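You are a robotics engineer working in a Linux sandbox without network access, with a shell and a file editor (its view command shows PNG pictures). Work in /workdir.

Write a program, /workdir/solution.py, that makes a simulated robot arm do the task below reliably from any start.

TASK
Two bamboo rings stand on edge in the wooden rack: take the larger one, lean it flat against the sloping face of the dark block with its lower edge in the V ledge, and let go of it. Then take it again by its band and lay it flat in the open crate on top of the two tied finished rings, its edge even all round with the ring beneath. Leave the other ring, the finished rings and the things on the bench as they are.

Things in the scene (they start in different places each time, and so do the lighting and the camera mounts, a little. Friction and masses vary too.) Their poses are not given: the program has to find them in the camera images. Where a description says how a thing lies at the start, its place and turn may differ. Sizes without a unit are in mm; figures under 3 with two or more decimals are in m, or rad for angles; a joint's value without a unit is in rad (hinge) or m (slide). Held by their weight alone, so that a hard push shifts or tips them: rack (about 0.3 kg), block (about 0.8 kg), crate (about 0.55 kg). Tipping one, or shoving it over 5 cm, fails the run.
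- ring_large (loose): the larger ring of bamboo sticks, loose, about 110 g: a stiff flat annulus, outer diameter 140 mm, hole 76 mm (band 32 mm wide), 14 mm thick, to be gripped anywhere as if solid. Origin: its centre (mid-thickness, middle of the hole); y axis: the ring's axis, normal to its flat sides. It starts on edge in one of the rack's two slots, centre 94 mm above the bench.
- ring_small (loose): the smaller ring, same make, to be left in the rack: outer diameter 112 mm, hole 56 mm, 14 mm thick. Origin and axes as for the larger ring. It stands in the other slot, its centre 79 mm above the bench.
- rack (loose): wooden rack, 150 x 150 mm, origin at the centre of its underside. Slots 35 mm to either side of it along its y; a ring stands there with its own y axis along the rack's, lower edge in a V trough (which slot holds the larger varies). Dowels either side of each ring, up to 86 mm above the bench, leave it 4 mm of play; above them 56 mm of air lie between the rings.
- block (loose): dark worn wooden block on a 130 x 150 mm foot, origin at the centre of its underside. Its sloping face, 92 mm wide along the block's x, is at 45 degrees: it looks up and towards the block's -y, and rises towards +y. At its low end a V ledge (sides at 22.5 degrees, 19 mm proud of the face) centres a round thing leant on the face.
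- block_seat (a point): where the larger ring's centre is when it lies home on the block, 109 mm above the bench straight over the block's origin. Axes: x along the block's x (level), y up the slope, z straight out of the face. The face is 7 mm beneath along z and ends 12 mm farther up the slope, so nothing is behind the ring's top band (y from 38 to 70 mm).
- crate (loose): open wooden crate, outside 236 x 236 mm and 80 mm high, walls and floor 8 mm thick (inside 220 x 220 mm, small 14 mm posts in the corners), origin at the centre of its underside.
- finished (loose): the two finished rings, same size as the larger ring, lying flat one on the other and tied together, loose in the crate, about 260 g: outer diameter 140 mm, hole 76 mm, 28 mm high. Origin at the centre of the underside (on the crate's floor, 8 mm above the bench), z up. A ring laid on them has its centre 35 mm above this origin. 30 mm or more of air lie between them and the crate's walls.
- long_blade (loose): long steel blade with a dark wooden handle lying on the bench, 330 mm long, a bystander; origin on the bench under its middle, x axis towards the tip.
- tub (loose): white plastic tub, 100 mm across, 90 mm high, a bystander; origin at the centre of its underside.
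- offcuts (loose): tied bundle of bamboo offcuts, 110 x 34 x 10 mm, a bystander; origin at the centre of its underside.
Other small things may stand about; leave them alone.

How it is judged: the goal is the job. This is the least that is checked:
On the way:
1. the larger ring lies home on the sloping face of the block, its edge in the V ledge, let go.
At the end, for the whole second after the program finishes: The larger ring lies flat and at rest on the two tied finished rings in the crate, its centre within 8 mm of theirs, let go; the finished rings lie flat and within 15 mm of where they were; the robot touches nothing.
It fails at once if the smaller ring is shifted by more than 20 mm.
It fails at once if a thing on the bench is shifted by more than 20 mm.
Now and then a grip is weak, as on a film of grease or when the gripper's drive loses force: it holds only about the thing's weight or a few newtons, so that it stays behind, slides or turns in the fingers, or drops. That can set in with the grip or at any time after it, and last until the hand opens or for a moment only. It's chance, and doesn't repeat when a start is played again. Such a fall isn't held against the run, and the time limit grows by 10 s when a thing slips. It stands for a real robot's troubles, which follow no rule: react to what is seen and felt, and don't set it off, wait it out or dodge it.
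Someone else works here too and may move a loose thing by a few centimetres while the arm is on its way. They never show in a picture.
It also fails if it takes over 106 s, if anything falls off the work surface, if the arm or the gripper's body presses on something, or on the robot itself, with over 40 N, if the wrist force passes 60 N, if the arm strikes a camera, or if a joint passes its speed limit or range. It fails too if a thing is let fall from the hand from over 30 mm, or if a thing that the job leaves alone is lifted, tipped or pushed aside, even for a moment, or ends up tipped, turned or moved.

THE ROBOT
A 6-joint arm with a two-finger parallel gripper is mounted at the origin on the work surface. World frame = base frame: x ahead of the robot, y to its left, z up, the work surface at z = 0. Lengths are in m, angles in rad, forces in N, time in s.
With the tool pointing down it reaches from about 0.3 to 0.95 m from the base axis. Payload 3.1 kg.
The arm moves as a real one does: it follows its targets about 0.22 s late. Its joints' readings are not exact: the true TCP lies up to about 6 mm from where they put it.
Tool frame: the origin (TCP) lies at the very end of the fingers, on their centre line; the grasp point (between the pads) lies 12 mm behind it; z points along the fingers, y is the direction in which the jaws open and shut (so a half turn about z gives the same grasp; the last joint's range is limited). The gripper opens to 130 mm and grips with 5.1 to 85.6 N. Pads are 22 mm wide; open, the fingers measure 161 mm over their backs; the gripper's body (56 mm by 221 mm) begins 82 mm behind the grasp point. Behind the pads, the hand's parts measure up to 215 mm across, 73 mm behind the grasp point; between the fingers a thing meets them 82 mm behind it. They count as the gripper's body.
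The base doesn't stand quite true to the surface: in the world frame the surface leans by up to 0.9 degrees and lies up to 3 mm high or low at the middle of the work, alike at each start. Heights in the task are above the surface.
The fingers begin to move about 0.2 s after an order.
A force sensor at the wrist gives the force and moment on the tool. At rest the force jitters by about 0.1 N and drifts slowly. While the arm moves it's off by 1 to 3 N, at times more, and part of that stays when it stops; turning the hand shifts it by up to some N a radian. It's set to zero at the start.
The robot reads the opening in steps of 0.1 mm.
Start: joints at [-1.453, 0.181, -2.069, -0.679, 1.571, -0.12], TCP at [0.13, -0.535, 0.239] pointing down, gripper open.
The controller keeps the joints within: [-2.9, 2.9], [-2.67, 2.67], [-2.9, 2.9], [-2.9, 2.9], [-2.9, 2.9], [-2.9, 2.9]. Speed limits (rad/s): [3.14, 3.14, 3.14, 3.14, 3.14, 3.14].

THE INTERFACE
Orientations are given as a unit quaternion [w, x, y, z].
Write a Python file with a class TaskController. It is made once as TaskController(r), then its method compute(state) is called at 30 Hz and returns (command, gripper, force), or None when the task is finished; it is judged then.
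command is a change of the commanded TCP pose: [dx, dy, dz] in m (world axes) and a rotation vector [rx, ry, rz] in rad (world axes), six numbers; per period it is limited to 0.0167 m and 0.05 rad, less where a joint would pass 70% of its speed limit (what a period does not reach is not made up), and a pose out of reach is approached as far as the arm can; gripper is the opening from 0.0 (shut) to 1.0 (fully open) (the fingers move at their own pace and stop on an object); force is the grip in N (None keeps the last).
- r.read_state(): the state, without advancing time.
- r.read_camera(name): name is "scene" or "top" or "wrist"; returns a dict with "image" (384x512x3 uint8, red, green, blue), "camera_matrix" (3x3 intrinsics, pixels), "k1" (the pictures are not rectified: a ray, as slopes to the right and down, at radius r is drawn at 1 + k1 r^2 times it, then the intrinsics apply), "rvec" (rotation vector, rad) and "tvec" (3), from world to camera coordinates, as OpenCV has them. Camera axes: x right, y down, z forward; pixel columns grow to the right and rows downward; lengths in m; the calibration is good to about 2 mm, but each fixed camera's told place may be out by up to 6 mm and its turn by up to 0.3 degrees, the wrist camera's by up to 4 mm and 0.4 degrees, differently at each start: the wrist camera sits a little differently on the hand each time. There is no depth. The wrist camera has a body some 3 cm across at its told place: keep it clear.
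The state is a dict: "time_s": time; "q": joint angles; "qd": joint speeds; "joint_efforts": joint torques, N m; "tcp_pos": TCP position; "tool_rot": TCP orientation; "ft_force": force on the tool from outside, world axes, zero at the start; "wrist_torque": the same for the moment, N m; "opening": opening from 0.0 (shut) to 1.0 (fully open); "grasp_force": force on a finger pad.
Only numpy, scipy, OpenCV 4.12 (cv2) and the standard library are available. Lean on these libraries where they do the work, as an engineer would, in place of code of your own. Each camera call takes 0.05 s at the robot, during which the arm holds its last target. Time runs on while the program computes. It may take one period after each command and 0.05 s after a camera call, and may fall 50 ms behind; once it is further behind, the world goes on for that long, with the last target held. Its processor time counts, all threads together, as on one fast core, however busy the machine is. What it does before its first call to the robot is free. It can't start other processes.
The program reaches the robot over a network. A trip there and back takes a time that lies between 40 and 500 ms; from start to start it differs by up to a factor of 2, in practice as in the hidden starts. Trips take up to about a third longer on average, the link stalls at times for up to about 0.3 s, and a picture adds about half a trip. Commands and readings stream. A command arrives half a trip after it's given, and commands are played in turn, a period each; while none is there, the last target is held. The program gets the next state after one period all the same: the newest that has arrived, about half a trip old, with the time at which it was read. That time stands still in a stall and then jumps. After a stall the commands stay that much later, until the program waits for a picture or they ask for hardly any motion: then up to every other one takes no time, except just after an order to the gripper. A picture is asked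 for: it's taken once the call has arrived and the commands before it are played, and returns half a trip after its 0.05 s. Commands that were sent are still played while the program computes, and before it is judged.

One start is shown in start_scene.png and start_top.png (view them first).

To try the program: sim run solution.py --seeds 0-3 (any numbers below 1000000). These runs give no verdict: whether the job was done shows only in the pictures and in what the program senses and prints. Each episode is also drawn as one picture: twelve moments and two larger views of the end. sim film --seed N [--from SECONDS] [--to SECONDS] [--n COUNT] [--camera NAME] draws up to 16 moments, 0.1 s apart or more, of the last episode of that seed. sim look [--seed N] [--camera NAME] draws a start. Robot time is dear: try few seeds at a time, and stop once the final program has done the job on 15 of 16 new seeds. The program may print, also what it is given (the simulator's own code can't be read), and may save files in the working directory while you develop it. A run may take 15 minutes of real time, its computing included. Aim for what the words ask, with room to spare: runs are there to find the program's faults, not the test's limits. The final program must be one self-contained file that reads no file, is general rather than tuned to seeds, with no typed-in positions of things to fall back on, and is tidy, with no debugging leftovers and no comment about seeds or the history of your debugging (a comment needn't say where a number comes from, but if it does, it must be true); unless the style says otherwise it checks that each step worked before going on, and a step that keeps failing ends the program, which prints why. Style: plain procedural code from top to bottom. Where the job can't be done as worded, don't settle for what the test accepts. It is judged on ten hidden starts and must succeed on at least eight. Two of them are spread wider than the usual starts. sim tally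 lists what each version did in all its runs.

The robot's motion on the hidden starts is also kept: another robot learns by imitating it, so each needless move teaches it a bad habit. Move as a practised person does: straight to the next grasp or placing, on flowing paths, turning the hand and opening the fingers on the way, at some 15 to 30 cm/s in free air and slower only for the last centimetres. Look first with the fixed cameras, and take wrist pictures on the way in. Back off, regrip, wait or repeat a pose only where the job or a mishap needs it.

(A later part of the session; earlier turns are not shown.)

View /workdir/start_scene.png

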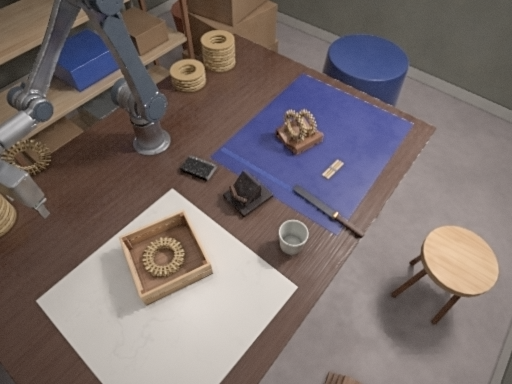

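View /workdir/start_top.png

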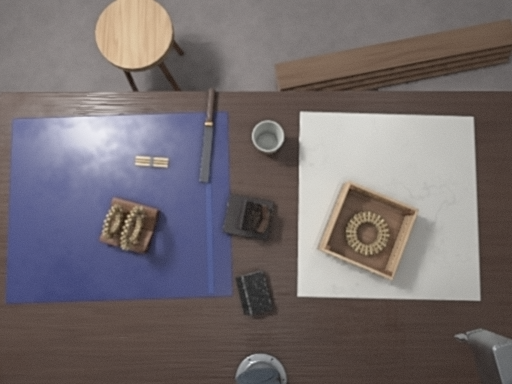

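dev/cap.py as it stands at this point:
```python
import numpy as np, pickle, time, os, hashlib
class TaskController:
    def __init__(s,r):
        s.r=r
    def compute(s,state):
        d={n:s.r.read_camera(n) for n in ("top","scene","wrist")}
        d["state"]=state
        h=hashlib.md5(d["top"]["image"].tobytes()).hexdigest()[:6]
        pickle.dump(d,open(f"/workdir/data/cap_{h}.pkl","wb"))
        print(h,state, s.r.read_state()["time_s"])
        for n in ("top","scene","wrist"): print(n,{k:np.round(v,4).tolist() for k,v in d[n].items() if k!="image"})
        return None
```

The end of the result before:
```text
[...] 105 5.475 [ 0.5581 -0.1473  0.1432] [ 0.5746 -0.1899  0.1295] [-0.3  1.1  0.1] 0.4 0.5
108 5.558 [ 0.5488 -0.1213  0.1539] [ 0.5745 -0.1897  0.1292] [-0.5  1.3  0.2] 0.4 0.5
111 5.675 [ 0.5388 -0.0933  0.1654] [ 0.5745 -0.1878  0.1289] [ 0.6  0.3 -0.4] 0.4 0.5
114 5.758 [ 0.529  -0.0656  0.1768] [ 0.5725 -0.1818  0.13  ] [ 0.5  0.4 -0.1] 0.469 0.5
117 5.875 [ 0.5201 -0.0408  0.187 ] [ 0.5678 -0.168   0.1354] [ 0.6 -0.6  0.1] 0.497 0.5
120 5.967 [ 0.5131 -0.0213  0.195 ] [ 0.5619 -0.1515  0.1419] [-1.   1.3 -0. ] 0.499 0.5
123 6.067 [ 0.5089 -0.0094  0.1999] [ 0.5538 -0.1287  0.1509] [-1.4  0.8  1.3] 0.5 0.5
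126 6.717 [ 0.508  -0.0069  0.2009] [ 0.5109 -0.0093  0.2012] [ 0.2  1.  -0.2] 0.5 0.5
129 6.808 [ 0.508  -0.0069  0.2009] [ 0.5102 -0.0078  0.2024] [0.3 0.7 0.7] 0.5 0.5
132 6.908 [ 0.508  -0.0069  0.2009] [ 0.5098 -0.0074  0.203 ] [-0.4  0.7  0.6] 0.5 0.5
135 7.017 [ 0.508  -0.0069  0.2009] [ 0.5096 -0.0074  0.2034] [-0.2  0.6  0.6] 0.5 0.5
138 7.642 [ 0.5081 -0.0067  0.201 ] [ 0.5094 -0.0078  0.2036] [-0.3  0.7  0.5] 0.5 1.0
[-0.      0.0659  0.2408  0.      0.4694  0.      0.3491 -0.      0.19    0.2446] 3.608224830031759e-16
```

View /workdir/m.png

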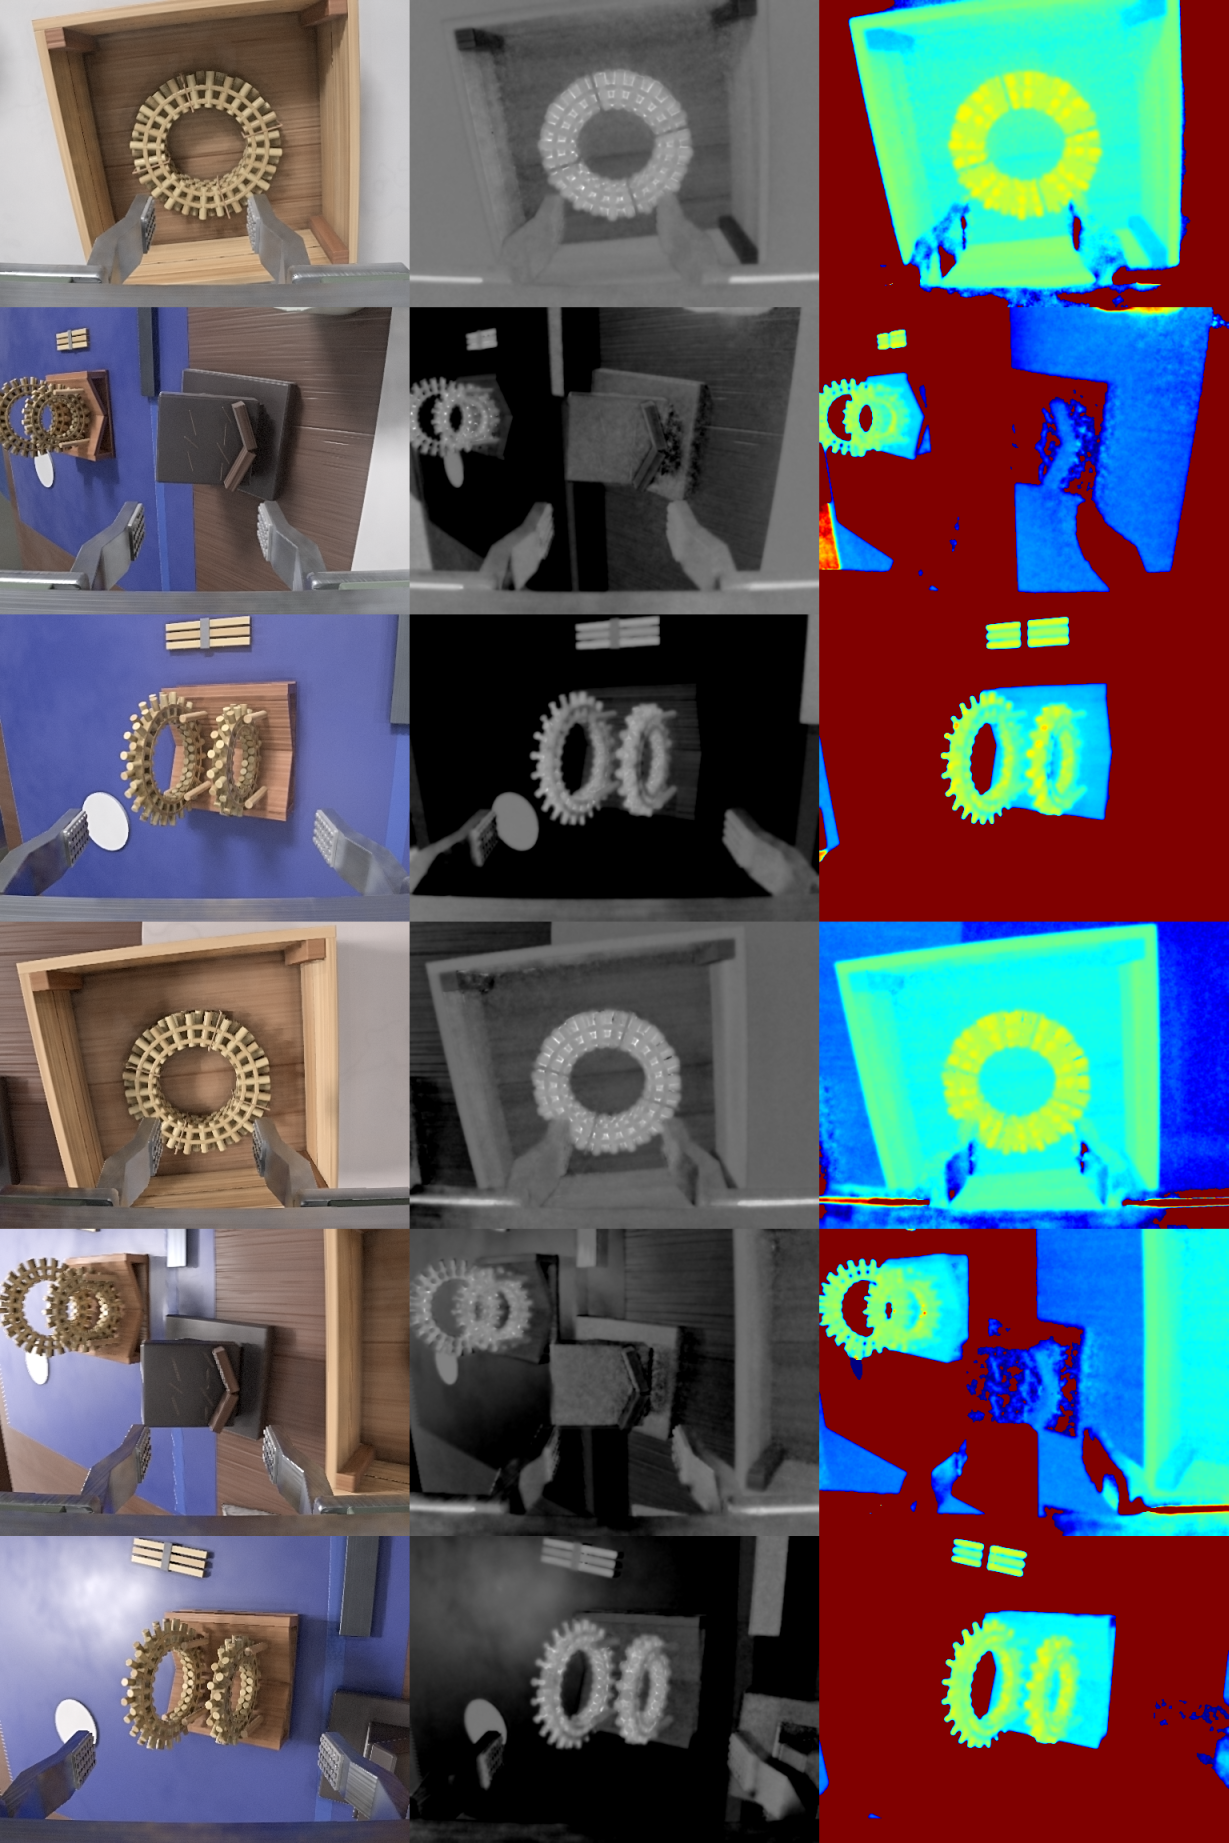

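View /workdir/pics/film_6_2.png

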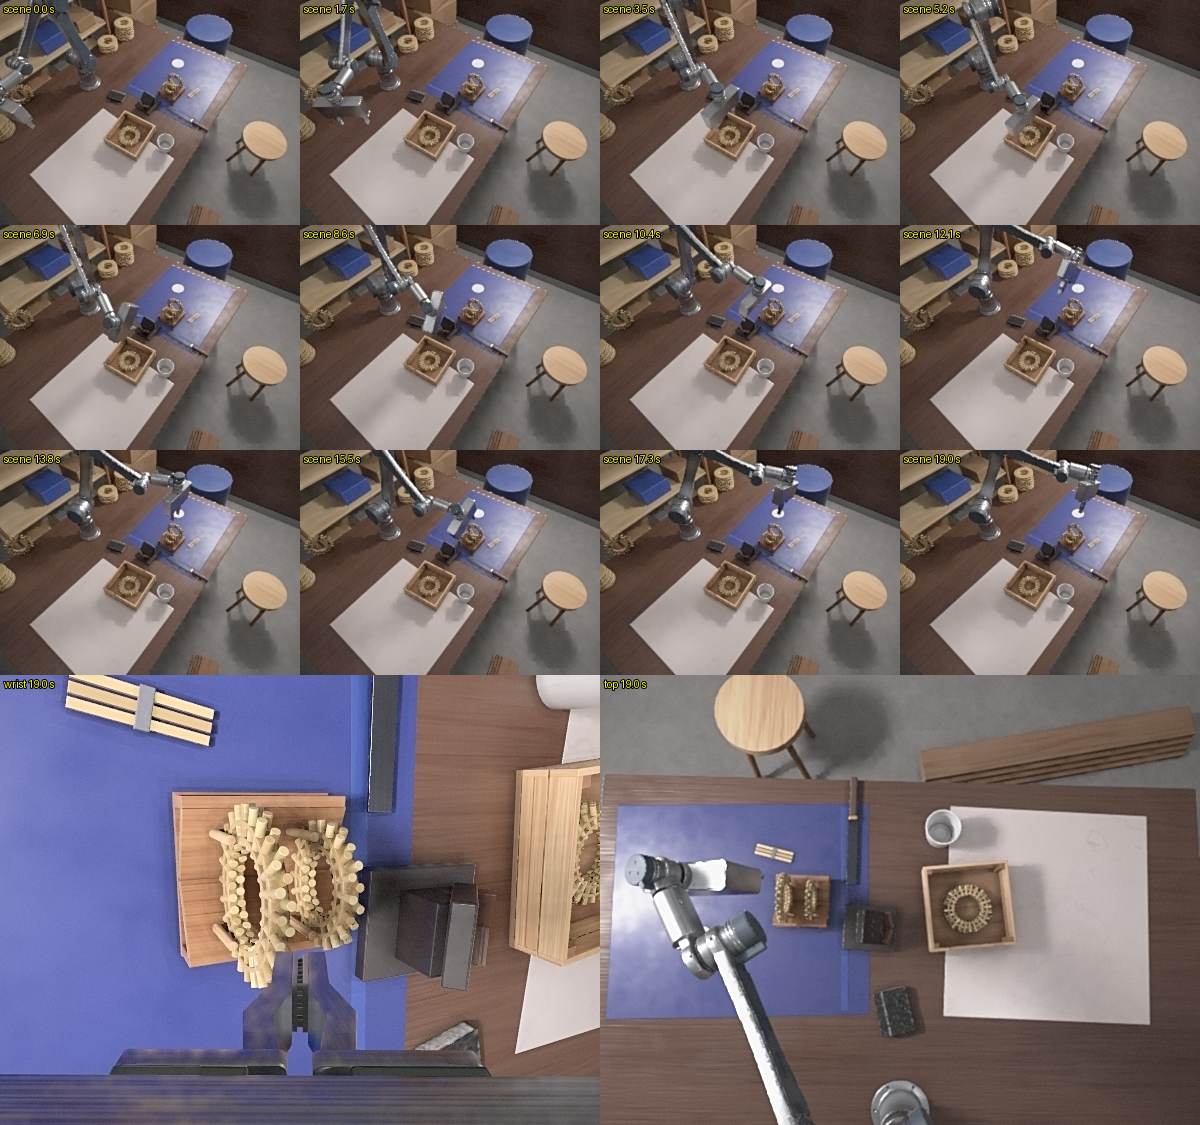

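```bash
cd /workdir; sed -i '/for n in ("top","scene","wrist"): print/d; s/print(h,state.*/print("H",h)/' dev/cap.py
mv data/cap_5182eb.pkl data/st_0.pkl; mv data/cap_a8d70c.pkl data/st_1.pkl; mv data/cap_7b7e92.pkl data/st_2.pkl; mv data/cap_f04a5b.pkl data/st_3.pkl
sim run dev/cap.py --seeds 4-23 | awk '/^seed .*ran/{s=$2+0} /H /{print "mv data/cap_"$2".pkl data/st_"s".pkl"}' | sh; ls data
python3 - <<'E'
import pickle,cv2,numpy as np
D=[pickle.load(open(f'data/st_{s}.pkl','rb')) for s in range(24)]
im=[d['top']['image'][70:340] for d in D]
cv2.imwrite('m.png',np.vstack([np.hstack(im[i:i+4]) for i in range(0,24,4)])[...,::-1])
im=[cv2.resize(d['wrist']['image'][230:370,x:x+130],None,fx=4,fy=4,interpolation=cv2.INTER_CUBIC) for d in D[:6] for x in(0,382)]
cv2.imwrite('z.png',np.vstack([np.hstack(im[i:i+4]) for i in range(0,12,4)])[...,::-1])
E
```

View /workdir/m.png

View /workdir/z.png

```text
st_0.pkl
st_1.pkl
st_10.pkl
st_11.pkl
st_12.pkl
st_13.pkl
st_14.pkl
st_15.pkl
st_16.pkl
st_17.pkl
st_18.pkl
st_19.pkl
st_2.pkl
st_20.pkl
st_21.pkl
st_22.pkl
st_23.pkl
st_3.pkl
st_4.pkl
st_5.pkl
st_6.pkl
st_7.pkl
st_8.pkl
st_9.pkl
survey_1.pkl
survey_2.pkl
```

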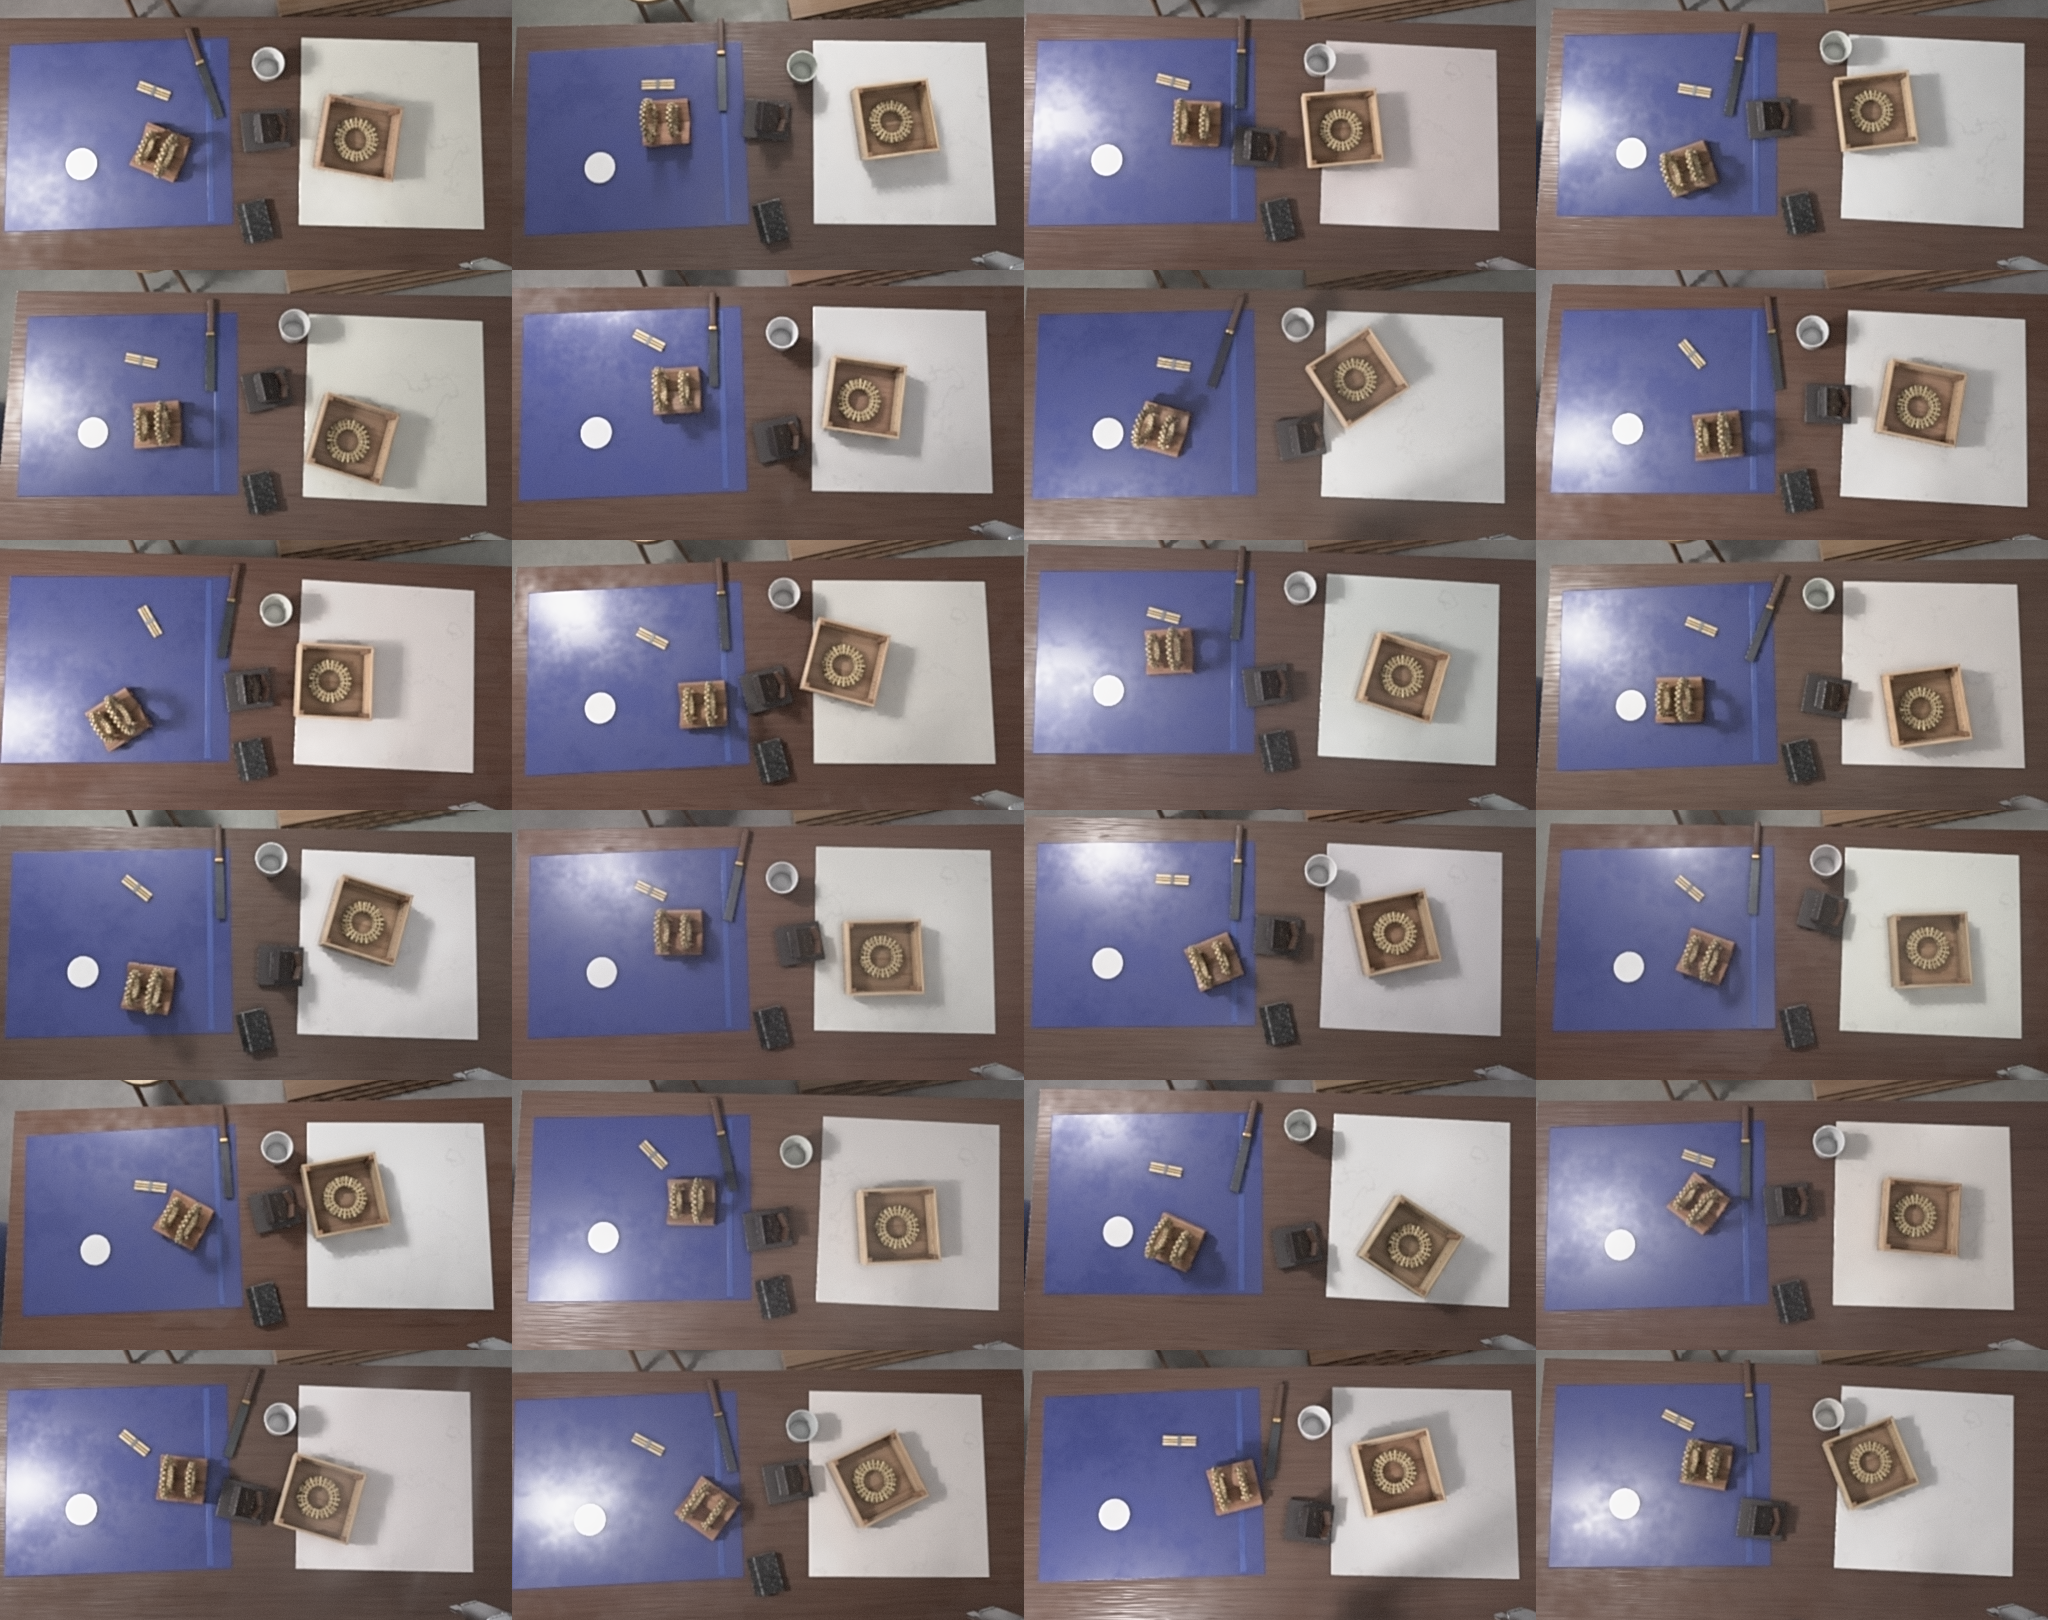

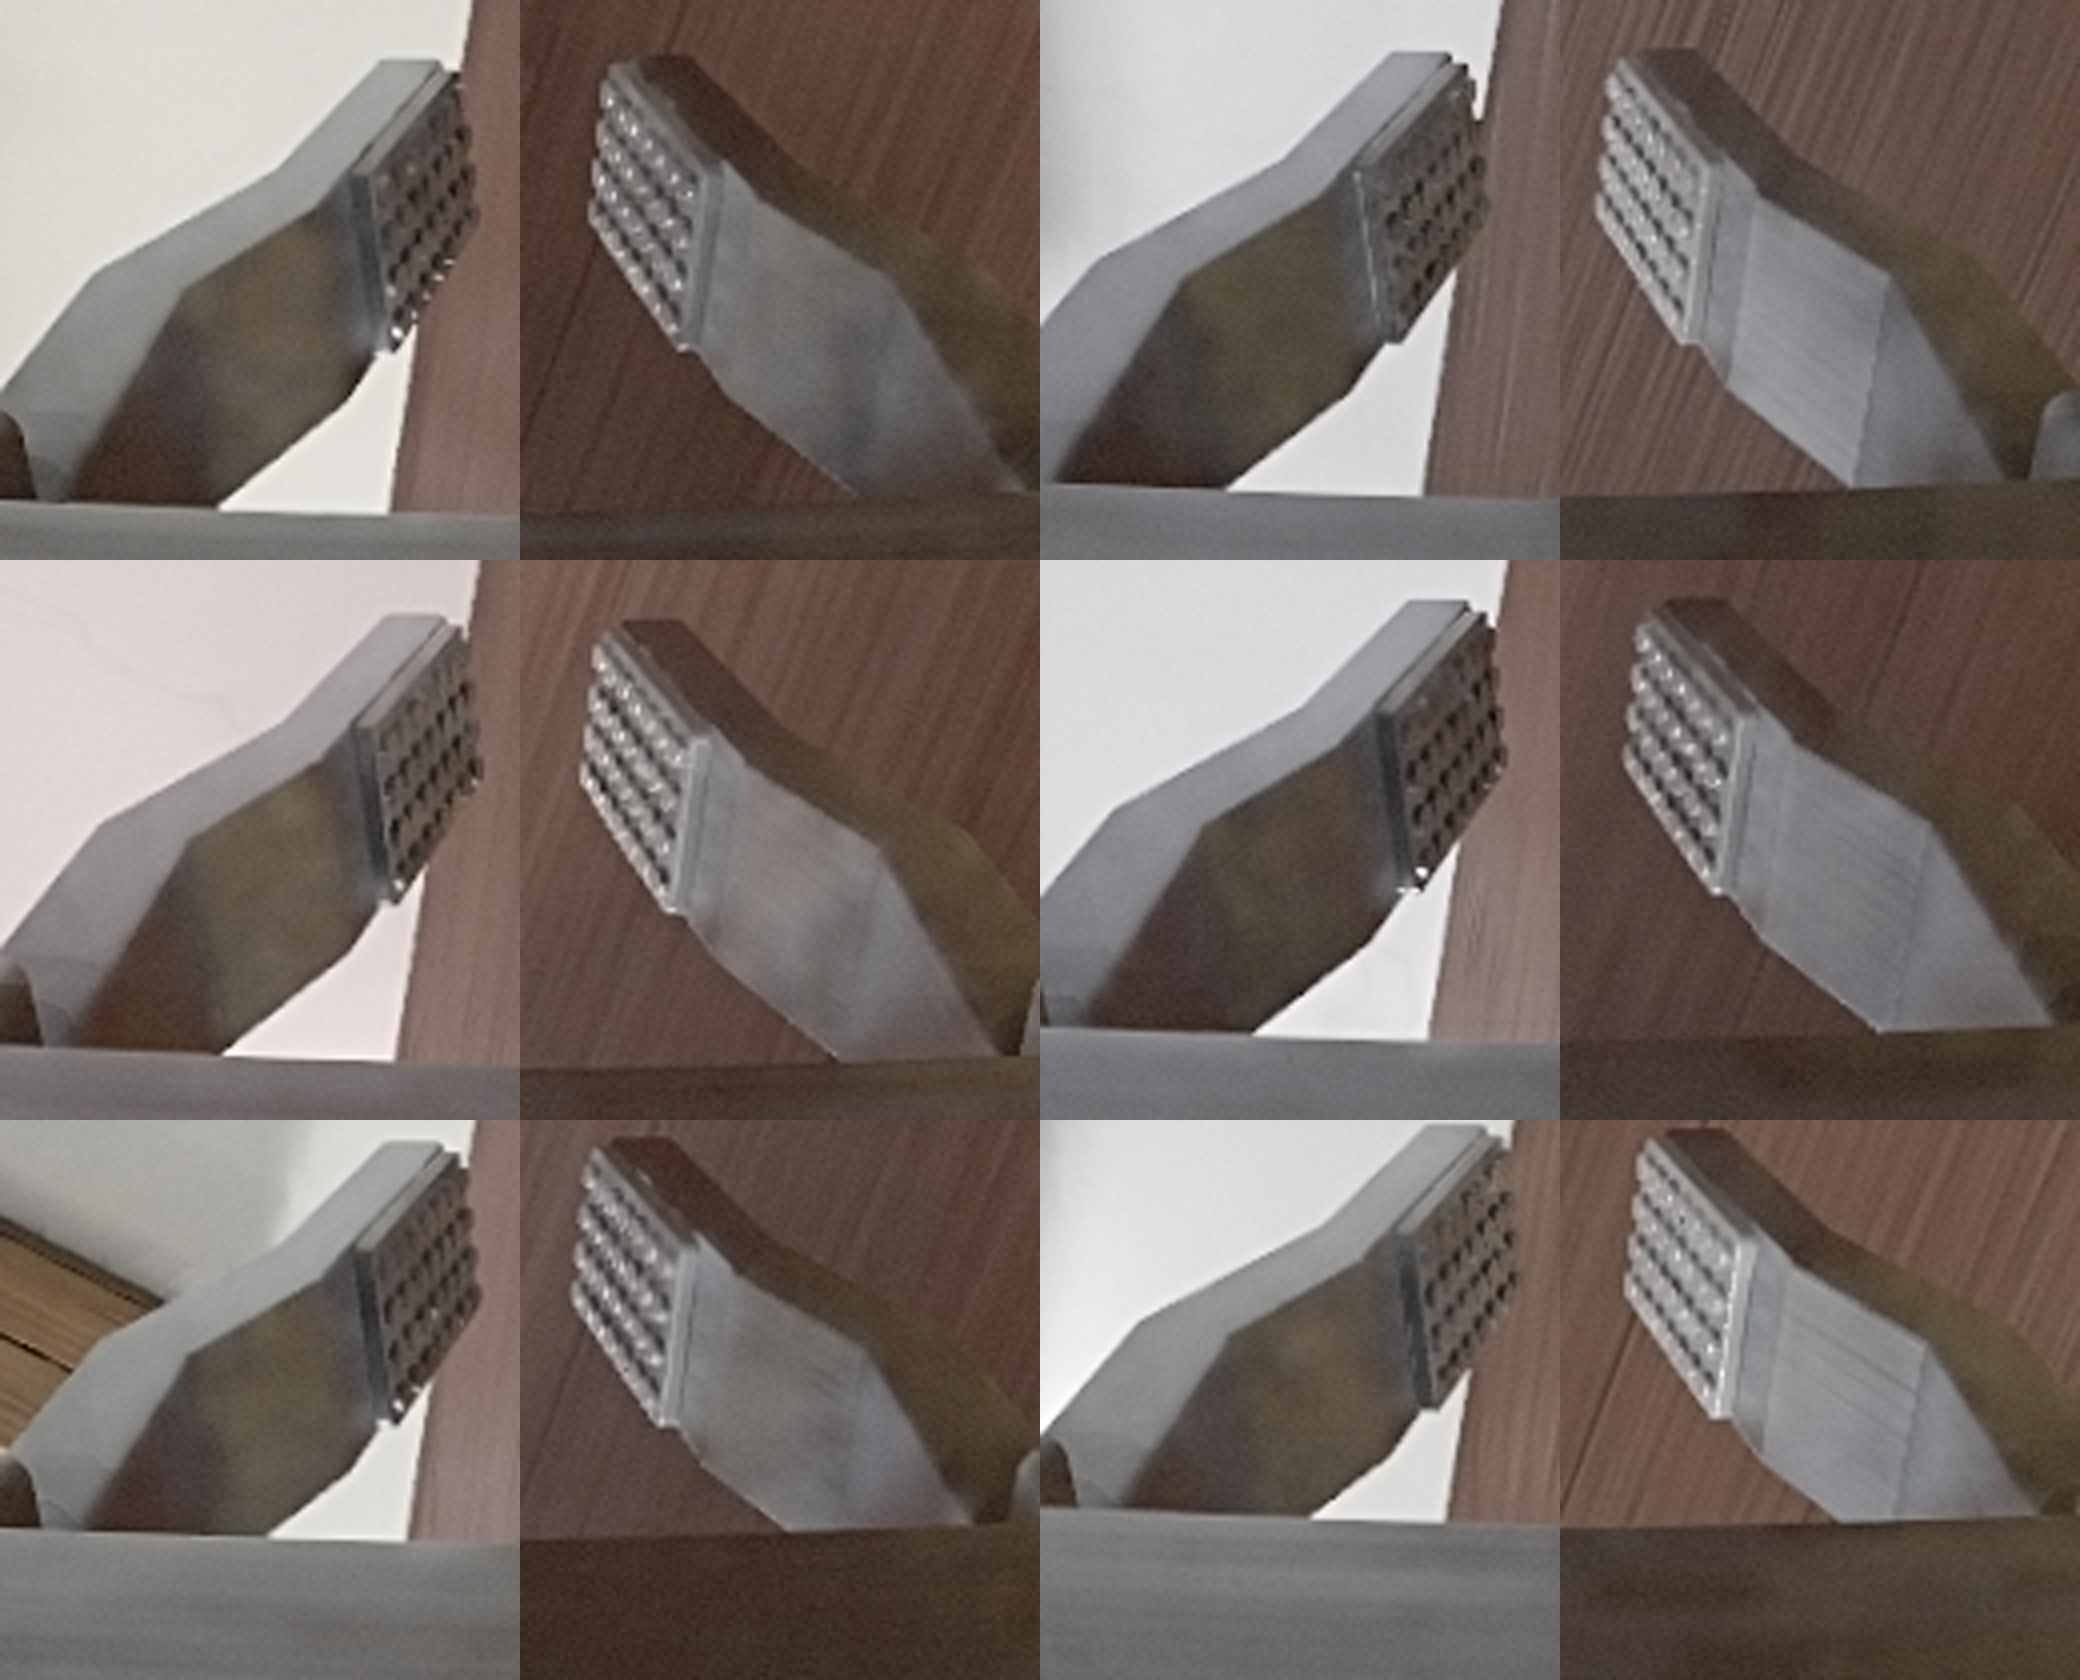

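```bash
cd /workdir; python3 - <<'E'
import pickle,cv2,numpy as np
p,_=pickle.load(open('data/survey_2.pkl','rb'))
im=[]
for i,(x,y) in((4,(200,70)),(5,(190,50)),(6,(150,50)),(7,(100,60)),(9,(312,140)),(11,(312,130))):
    a=cv2.resize(p[i]['image'][y:y+220,x:x+200],None,fx=3,fy=3,interpolation=cv2.INTER_CUBIC); im.append((255*(a/255.)**.65).astype('u1'))
cv2.imwrite('z.png',np.vstack([np.hstack(im[:3]),np.hstack(im[3:])])[...,::-1])
E
```

View /workdir/z.png

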